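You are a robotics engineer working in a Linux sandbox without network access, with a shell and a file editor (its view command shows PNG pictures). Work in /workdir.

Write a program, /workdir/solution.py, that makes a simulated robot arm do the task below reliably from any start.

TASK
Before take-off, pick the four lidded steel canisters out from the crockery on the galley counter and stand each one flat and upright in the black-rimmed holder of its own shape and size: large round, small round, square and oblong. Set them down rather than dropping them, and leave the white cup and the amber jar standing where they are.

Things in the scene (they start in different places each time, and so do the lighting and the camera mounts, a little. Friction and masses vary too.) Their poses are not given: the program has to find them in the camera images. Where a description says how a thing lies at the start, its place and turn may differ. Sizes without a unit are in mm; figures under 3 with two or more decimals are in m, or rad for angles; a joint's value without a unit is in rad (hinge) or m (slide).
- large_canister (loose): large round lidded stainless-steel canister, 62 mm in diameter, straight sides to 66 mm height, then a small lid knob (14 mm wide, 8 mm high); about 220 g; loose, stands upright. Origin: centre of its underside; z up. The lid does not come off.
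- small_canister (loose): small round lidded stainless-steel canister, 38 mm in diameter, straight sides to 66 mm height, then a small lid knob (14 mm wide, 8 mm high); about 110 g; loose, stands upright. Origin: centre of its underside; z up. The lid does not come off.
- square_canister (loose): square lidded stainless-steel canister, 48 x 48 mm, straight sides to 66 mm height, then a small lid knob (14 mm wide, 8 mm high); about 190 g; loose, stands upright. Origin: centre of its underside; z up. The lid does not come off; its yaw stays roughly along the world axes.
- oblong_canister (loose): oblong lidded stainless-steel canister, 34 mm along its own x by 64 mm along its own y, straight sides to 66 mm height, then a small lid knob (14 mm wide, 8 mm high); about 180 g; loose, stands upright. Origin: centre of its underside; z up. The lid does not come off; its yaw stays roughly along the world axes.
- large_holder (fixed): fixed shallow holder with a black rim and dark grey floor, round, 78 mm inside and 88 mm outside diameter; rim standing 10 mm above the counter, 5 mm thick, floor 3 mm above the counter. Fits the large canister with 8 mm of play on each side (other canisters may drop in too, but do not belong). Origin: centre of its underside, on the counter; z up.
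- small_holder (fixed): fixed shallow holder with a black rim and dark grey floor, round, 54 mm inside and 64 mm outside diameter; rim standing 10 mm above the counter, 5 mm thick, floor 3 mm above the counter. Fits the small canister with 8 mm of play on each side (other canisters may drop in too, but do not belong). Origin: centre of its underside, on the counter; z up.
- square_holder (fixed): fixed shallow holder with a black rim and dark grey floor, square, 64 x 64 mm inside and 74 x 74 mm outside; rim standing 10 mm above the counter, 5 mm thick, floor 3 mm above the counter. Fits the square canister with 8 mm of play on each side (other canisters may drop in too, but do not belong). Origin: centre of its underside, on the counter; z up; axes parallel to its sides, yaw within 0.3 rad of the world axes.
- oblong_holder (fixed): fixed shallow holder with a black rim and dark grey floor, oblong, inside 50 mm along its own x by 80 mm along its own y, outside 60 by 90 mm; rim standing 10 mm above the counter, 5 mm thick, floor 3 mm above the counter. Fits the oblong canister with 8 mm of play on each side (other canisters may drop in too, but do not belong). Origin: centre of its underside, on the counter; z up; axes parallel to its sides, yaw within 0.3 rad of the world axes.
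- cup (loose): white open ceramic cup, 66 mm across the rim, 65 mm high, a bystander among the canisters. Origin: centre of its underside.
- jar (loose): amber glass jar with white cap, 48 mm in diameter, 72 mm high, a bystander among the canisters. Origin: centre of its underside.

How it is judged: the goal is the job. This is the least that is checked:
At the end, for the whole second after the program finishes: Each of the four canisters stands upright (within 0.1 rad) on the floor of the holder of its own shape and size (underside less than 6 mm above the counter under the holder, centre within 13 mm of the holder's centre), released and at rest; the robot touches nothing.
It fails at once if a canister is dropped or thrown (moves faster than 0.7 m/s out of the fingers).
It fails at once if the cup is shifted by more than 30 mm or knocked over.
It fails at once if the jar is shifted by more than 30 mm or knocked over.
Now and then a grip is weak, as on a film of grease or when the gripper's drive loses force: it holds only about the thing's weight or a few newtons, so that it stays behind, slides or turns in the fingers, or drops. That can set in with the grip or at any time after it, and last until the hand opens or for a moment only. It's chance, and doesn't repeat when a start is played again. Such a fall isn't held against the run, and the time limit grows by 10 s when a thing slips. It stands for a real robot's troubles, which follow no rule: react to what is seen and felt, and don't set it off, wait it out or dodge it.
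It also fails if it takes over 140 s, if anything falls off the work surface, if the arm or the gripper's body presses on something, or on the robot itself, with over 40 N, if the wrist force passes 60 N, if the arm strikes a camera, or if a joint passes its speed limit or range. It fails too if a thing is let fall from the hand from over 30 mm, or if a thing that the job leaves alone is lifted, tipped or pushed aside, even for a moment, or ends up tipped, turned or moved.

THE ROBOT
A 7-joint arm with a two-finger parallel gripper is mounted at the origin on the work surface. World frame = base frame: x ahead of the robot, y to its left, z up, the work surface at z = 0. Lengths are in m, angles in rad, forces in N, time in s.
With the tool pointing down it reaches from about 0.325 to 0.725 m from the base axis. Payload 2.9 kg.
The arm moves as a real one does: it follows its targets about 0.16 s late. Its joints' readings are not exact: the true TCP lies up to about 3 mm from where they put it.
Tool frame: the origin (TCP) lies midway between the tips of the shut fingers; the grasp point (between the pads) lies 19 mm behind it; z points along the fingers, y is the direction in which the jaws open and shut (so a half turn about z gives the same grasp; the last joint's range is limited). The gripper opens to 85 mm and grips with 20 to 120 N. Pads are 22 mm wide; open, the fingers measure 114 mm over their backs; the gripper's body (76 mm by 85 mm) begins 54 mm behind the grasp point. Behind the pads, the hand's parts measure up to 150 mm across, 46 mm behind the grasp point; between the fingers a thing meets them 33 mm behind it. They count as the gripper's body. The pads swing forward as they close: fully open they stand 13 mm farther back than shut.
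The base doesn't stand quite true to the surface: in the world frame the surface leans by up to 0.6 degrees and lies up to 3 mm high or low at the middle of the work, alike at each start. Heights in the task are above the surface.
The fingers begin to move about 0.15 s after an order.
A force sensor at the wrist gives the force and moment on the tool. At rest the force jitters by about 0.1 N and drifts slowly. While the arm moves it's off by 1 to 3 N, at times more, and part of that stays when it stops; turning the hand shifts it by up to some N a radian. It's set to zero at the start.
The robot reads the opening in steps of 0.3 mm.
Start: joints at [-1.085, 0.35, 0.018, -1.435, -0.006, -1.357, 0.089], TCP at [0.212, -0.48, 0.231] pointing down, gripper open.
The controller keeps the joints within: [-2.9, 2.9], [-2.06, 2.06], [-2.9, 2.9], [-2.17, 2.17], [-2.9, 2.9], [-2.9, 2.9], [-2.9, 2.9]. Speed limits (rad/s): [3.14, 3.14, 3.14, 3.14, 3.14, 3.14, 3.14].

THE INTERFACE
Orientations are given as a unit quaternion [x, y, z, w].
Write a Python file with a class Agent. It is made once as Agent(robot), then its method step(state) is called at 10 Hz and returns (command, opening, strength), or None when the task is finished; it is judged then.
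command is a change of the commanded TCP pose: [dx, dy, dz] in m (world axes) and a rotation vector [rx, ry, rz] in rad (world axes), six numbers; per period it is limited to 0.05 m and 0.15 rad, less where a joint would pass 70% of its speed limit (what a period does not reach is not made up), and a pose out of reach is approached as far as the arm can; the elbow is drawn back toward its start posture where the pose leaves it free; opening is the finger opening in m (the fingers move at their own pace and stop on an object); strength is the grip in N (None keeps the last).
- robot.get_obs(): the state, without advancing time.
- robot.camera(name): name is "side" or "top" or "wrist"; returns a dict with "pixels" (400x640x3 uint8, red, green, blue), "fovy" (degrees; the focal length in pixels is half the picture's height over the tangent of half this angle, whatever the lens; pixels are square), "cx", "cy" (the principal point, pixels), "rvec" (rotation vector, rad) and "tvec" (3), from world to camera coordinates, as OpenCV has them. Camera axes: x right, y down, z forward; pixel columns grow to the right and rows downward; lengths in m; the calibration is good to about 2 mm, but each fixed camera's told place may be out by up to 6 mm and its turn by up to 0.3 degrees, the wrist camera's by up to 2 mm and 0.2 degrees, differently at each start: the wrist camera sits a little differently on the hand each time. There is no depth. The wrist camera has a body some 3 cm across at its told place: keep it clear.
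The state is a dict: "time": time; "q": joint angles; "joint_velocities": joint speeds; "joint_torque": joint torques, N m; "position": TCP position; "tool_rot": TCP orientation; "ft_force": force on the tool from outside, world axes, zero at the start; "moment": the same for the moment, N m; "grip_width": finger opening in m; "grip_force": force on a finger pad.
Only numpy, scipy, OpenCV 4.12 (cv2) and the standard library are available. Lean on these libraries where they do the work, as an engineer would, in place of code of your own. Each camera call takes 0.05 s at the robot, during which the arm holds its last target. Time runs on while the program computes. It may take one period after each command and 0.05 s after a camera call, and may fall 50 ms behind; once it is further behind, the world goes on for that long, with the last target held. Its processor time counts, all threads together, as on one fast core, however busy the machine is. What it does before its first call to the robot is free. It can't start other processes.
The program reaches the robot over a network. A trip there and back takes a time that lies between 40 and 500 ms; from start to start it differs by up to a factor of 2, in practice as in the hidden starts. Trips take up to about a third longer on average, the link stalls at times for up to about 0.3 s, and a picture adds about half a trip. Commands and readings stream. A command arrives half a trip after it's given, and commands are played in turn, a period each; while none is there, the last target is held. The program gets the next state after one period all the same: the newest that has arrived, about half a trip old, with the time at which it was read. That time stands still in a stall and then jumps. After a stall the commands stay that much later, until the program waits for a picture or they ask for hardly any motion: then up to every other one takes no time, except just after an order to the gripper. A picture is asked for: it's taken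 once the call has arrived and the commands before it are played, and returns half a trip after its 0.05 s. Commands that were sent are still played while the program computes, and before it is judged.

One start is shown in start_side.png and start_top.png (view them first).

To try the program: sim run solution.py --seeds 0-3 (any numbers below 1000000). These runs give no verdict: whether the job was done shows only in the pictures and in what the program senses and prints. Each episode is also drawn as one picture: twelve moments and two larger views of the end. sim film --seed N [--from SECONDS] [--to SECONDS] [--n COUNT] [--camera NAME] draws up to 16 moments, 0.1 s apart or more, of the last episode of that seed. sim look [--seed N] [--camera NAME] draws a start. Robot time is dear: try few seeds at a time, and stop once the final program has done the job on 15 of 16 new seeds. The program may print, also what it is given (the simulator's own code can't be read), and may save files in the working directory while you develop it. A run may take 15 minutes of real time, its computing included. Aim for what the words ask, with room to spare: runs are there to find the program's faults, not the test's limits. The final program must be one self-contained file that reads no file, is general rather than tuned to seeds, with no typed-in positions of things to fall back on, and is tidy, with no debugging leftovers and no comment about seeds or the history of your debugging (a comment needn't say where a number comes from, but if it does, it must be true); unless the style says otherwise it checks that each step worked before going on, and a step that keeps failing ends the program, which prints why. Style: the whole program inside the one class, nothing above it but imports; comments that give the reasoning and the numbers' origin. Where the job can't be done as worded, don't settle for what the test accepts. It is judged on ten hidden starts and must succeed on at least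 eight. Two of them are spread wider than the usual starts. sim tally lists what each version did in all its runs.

```bash
cd /workdir; ls -la; sim --help; nproc; python3 -V
```

View /workdir/start_side.png

View /workdir/start_top.png

```text
total 624
drwxr-xr-x  3 agent agent   4096 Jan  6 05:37 .
drwxr-xr-x 23 root  root    4096 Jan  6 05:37 ..
drwxr-xr-x  2 agent agent   4096 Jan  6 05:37 pics
-rw-r--r--  1 agent agent 318276 Jan  1  1970 start_side.png
-rw-r--r--  1 agent agent 305819 Jan  1  1970 start_top.png
usage: sim [-h] {run,look,film,tally} ...

positional arguments:
  {run,look,film,tally}

options:
  -h, --help            show this help message and exit
4
Python 3.13.15
```

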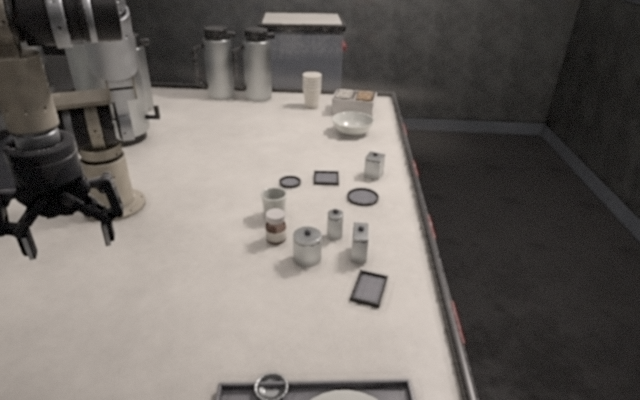

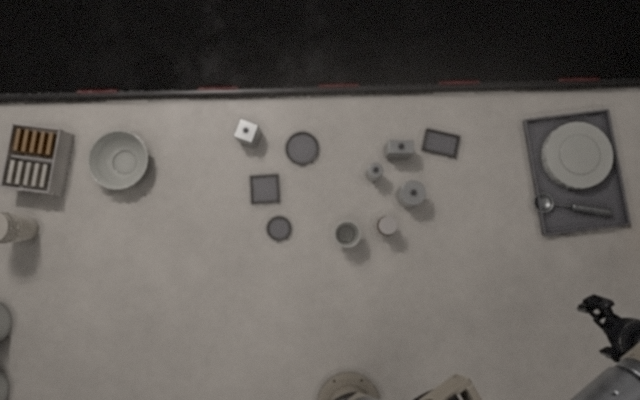

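```bash
cd /workdir; for c in run look film tally; do sim $c --help; done; sim look --seed 1; sim look --seed 2 --camera wrist; ls pics; python3 -c "import cv2,scipy,numpy;print(cv2.__version__,scipy.__version__,numpy.__version__)"; pip list 2>/dev/null
```

```text
usage: sim run [-h] [--seeds SEEDS] [--film] program

positional arguments:
  program

options:
  -h, --help     show this help message and exit
  --seeds SEEDS
  --film
usage: sim look [-h] [--seed SEED] [--camera CAMERA]

options:
  -h, --help       show this help message and exit
  --seed SEED
  --camera CAMERA
usage: sim film [-h] [--seed SEED] [--from START] [--to STOP] [--n N]
                [--camera CAMERA]

options:
  -h, --help       show this help message and exit
  --seed SEED
  --from START
  --to STOP
  --n N
  --camera CAMERA
usage: sim tally [-h] [program]

positional arguments:
  program

options:
  -h, --help  show this help message and exit
picture: /workdir/pics/look_1.png
picture: /workdir/pics/look_2.png
look_1.png
look_2.png
4.12.0 1.16.1 2.3.5
```

View /workdir/pics/look_1.png

View /workdir/pics/look_2.png

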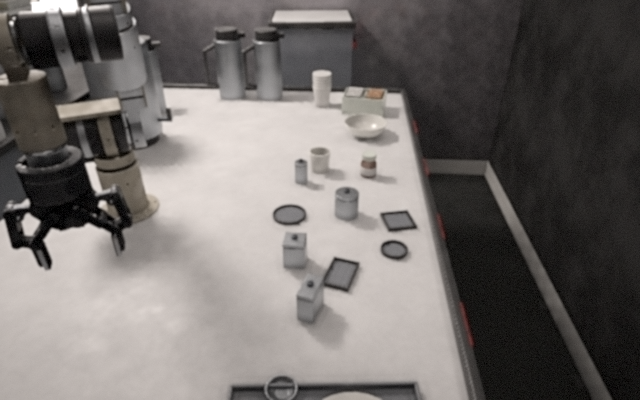

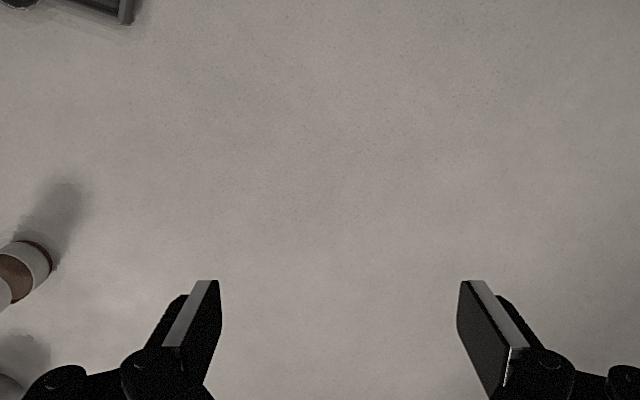

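```bash
cd /workdir; mkdir -p data; cat > probe.py <<'E'
import numpy as np, pickle, time, os
from scipy.spatial.transform import Rotation as R
class Agent:
    def __init__(s, robot):
        s.r=robot; s.g=s.run(); s.log=[]; s.shots=[]
    def step(s,st):
        s.st=st; s.log.append(st)
        return next(s.g,None)
    def shot(s,n):
        c=s.r.camera(n); s.shots.append((n,c,s.r.get_obs()))
    def go(s,p,rot=None):
        p=np.array(p); d=p-s.p; n=int(np.linalg.norm(d)/0.022)+3
        u=np.linspace(0,1,n+1); u=u*u*(3-2*u)
        for k in np.diff(u): yield (np.r_[d*k,0,0,0],0.085,40)
        s.p=p
        for i in range(7): yield (np.zeros(6),0.085,40)
    def run(s):
        s.p=np.array(s.st['position']); print(s.st)
        for n in('top','side','wrist'):
            s.shot(n); print({k:v for k,v in s.shots[-1][1].items() if k!='pixels'})
        for p in [(0.45,-0.2,0.3),(0.45,0,0.3),(0.45,0.2,0.3),(0.45,0.1,0.16),(0.45,-0.1,0.16)]:
            yield from s.go(p); s.shot('wrist'); print(s.st['time'],s.st['position'],s.st['q'])
        pickle.dump((s.shots,s.log),open('data/p%d.pkl'%len(os.listdir('data')),'wb'))
E
sim run probe.py --seeds 0; ls data pics
```

```text
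seed 0: ran (13.58 s)
  peaks (forces smoothed over 0.04 s; joint_speed as a share of its limit): {'wrist_N': 2.09, 'joint_speed': 0.19}
  printed:
    {'time': 0.0, 'q': array([-1.08925858,  0.34979008,  0.02231159, -1.44133509, -0.00596028,
           -1.35567362,  0.09023663]), 'joint_velocities': array([-0.006668  , -0.00066373, -0.00429407,  0.00070949, -0.00146574,
            0.00149772,  0.00027828]), 'joint_torque': array([ 2.19571254e-01, -3.49146606e+01, -9.92728306e-01,  1.23598302e+01,
           -2.13146239e+00, -1.69224466e-02,  1.49796474e-02]), 'position': array([ 0.21071595, -0.47880613,  0.22853095]), 'tool_rot': array([ 0.83722534, -0.5468513 , -0.00183146, -0.00200886]), 'ft_force': array([0., 0., 0.]), 'moment': array([-0.00348258, -0.00225266, -0.00523835]), 'grip_force': 0.0, 'grip_width': 0.085536}
    {'fovy': 46.28387426412071, 'cx': 325.1018736459837, 'cy': 196.95897704825208, 'rvec': array([ 2.18441652, -2.1600743 ,  0.1086624 ]), 'tvec': array([0.02109275, 0.5113351 , 1.14168909])}
    {'fovy': 47.86748200824, 'cx': 317.17428699482144, 'cy': 193.98752144960213, 'rvec': array([ 2.13873906,  0.0379957 , -0.05073407]), 'tvec': array([-0.51083708,  0.03958565,  1.1779741 ])}
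    {'fovy': 51.2255254364007, 'cx': 321.80629810561135, 'cy': 193.31390014970853, 'rvec': array([-0.62329878,  2.96567733,  0.50557877]), 'tvec': array([0.0057946 , 0.45193277, 0.55149577])}
    3.4333 [ 0.45016259 -0.20330646  0.30288244] [-0.46498394  0.22854695  0.16845296 -1.40518092 -0.04138432 -1.51121679
      0.8598452 ]
    5.6167 [ 0.44951836 -0.00182355  0.30282187] [-0.06186081  0.12200969  0.17888972 -1.53317723 -0.02231608 -1.48896712
      1.27441871]
    7.7917 [0.45135324 0.19772867 0.30288208] [ 0.3299248   0.21811225  0.2195545  -1.41862542 -0.04941862 -1.50955781
      1.70422251]
    9.775 [0.45051033 0.09992799 0.16293136] [ 0.29143622  0.25668251  0.02726467 -1.74725578 -0.00770991 -1.13796516
      1.47305389]
    11.9583 [ 0.45065911 -0.10137163  0.16240978] [-0.03949423  0.28382708 -0.1067748  -1.72019774  0.03463679 -1.1396903
      0.99960023]
seed 0 drawn, picture: /workdir/pics/film_1_0.png
1 run
data:
p0.pkl

pics:
film_1_0.png
look_1.png
look_2.png
```

```bash
cd /workdir; cat > v.py <<'E'
import pickle,cv2,numpy as np,sys
from scipy.spatial.transform import Rotation as R
np.set_printoptions(precision=4,suppress=True)
sh,log=pickle.load(open(sys.argv[1],'rb'))
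ims=[]
for n,c,st in sh:
    Rc=R.from_rotvec(c['rvec']).as_matrix(); C=-Rc.T@c['tvec']
    T=R.from_quat(st['tool_rot']).as_matrix()
    print(n,st['time'],C,Rc[2])
    if n=='wrist': print(T.T@(C-st['position']),(T.T@Rc.T).ravel())
    ims.append(c['pixels'][...,::-1])
if len(ims)%2: ims.append(ims[0]*0)
cv2.imwrite('pics/v.png',np.vstack([np.hstack(ims[i:i+2]) for i in range(0,len(ims),2)]))
print([round(s['time'],2) for s in log])
E
python3 v.py data/p0.pkl
```

View /workdir/pics/v.png

View /workdir/pics/film_1_0.png

```text
top 0.1833 [0.3971 0.0287 1.1861] [ 0.0977 -0.0016 -0.9952]
side 0.4417 [ 0.5704 -0.9458  0.6559] [-0.0514  0.8415 -0.5378]
wrist 0.7167 [ 0.2506 -0.5552  0.3706] [-0.1335  0.3033 -0.9435]
[ 0.0852 -0.006  -0.1424] [ 0.0004 -0.9452 -0.3266  1.      0.0002  0.0007 -0.0006 -0.3266  0.9452]
wrist 3.725 [ 0.4898 -0.279   0.4453] [-0.1318  0.2977 -0.9455]
[ 0.0851 -0.0063 -0.1425] [ 0.0011 -0.9453 -0.3262  1.      0.0007  0.0014 -0.0011 -0.3262  0.9453]
wrist 5.8917 [ 0.489  -0.0774  0.4452] [-0.1333  0.298  -0.9452]
[ 0.0851 -0.0055 -0.1423] [ 0.0003 -0.9452 -0.3265  1.     -0.0001  0.0012 -0.0012 -0.3265  0.9452]
wrist 8.0667 [0.4911 0.1222 0.4456] [-0.1305  0.2964 -0.9461]
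[ 0.0856 -0.0061 -0.1426] [ 0.0003 -0.9456 -0.3255  1.      0.0001  0.0005 -0.0004 -0.3255  0.9456]
wrist 10.0667 [0.4906 0.023  0.3049] [-0.1331  0.2985 -0.9451]
[ 0.085  -0.0063 -0.1426] [ 0.0011 -0.9452 -0.3266  1.      0.001   0.0005 -0.0001 -0.3266  0.9452]
wrist 12.2083 [ 0.4909 -0.1768  0.3045] [-0.1323  0.3012 -0.9444]
[ 0.0852 -0.0059 -0.1424] [ 0.0004 -0.9451 -0.3268  1.      0.0002  0.0005 -0.0004 -0.3268  0.9451]
[0.0, 0.82, 0.93, 1.04, 1.12, 1.23, 1.32, 1.43, 1.53, 1.63, 1.73, 1.82, 1.9, 2.01, 2.1, 2.22, 2.33, 2.42, 2.54, 2.63, 2.73, 2.81, 2.92, 3.03, 3.13, 3.23, 3.33, 3.43, 3.82, 3.91, 4.01, 4.12, 4.22, 4.32, 4.42, 4.51, 4.62, 4.7, 4.81, 4.92, 5.03, 5.11, 5.22, 5.32, 5.42, 5.52, 5.62, 5.99, 6.11, 6.19, 6.3, 6.38, 6.51, 6.6, 6.68, 6.79, 6.9, 7.0, 7.11, 7.2, 7.3, 7.4, 7.51, 7.59, 7.7, 7.79, 8.18, 8.28, 8.35, 8.47, 8.57, 8.68, 8.75, 8.88, 8.97, 9.07, 9.18, 9.28, 9.38, 9.45, 9.58, 9.68, 9.78, 10.16, 10.27, 10.33, 10.46, 10.54, 10.66, 10.76, 10.86, 10.94, 11.06, 11.16, 11.26, 11.36, 11.45, 11.54, 11.66, 11.75, 11.85, 11.96]
```

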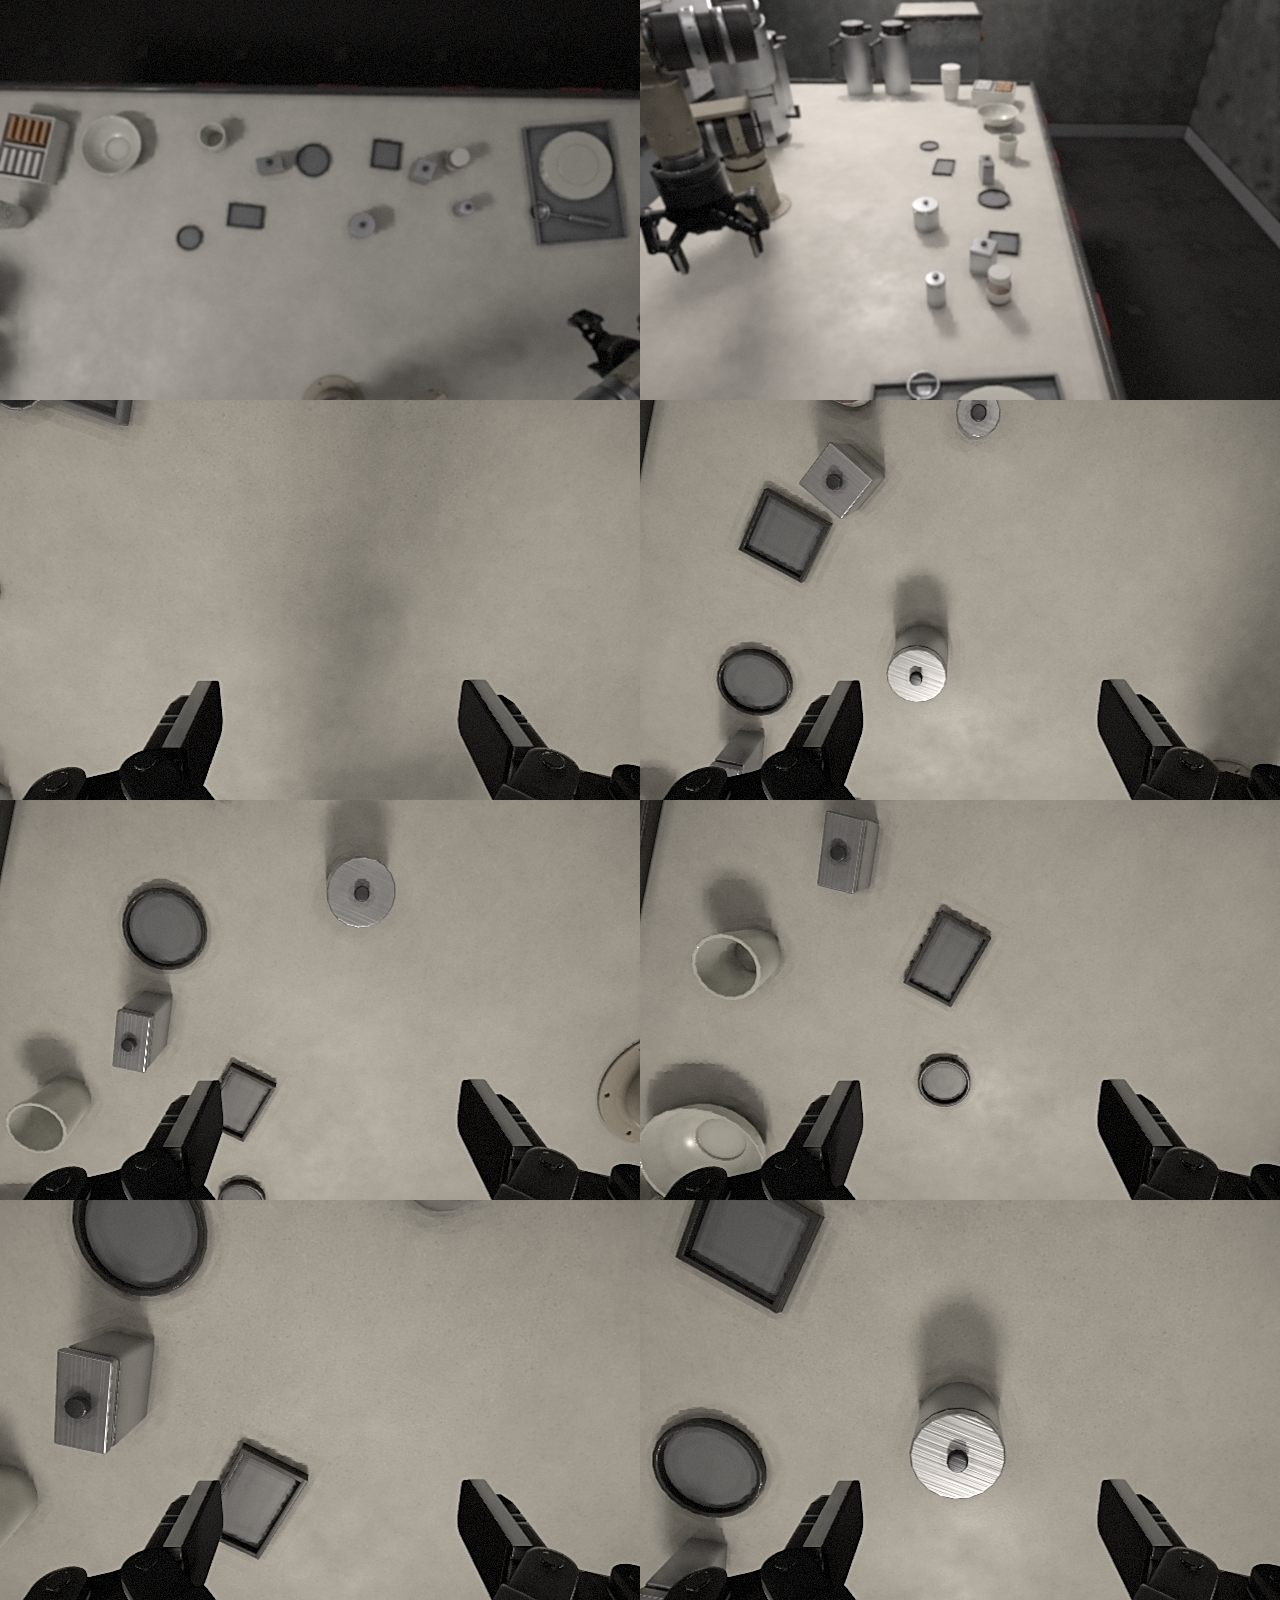

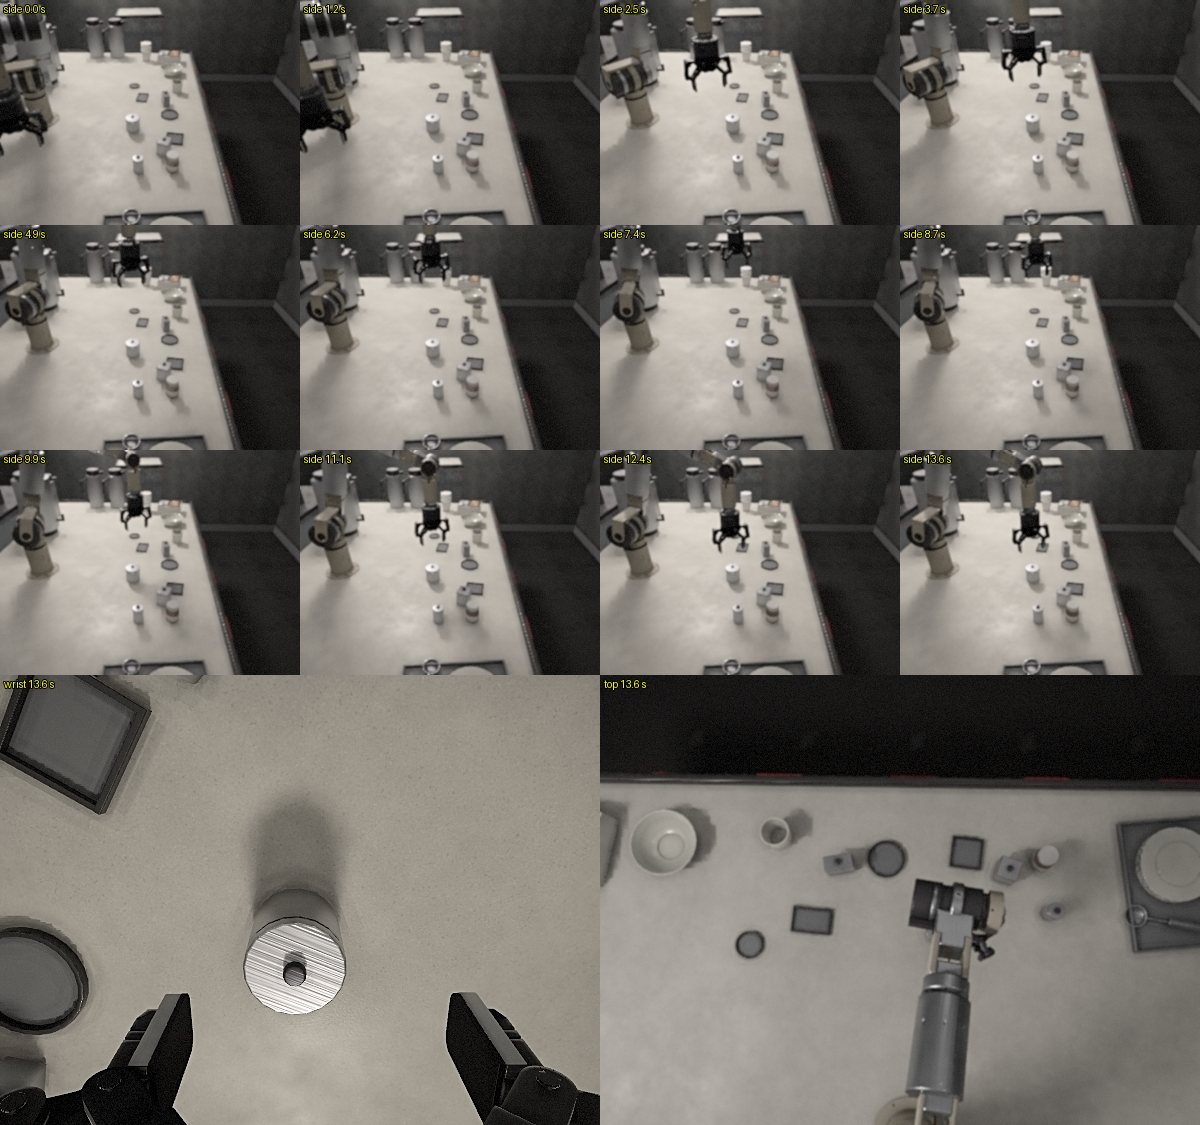

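```bash
cd /workdir; for s in $(seq 10 21); do sim look --seed $s --camera top >/dev/null; done; python3 -c "
import cv2,numpy as np
I=[cv2.imread(f'pics/look_{s}.png')[60:300] for s in range(10,22)]
cv2.imwrite('pics/v.png',np.vstack([np.hstack(I[i:i+2]) for i in range(0,12,2)]))"
```

View /workdir/pics/v.png

```text
[ WARN:0@0.046] global loadsave.cpp:275 findDecoder imread_('pics/look_15.png'): can't open/read file: check file path/integrity
Traceback (most recent call last):
  File "<string>", line 3, in <module>
    I=[cv2.imread(f'pics/look_{s}.png')[60:300] for s in range(10,22)]
       ~~~~~~~~~~~~~~~~~~~~~~~~~~~~~~~~^^^^^^^^
TypeError: 'NoneType' object is not subscriptable
```

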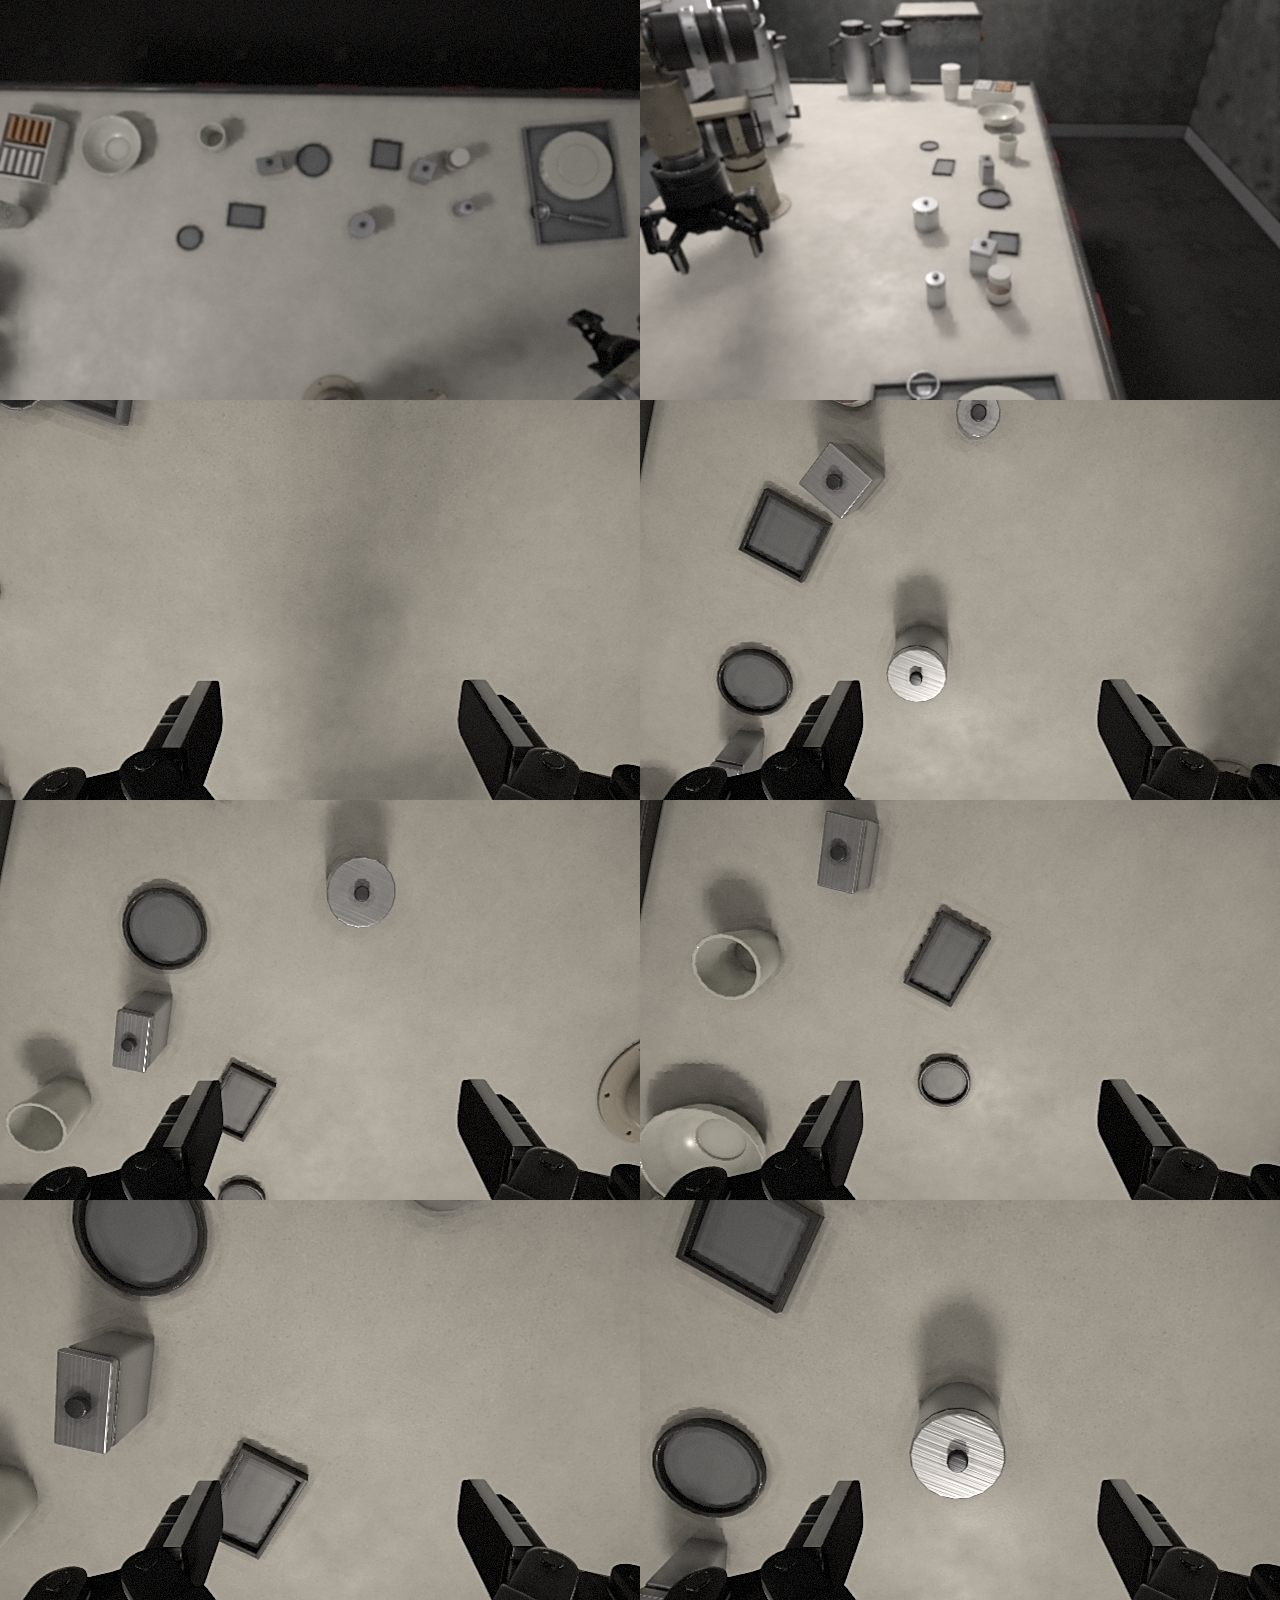

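```bash
cd /workdir; ls pics; python3 -c "
import cv2,numpy as np
I=[cv2.imread(f'pics/look_{s}.png')[60:300] for s in range(3,15)]
cv2.imwrite('pics/v.png',np.vstack([np.hstack(I[i:i+2]) for i in range(0,12,2)]))"
```

View /workdir/pics/v.png

```text
film_1_0.png
look_1.png
look_10.png
look_11.png
look_12.png
look_13.png
look_14.png
look_2.png
look_3.png
look_4.png
look_5.png
look_6.png
look_7.png
look_8.png
look_9.png
v.png
```

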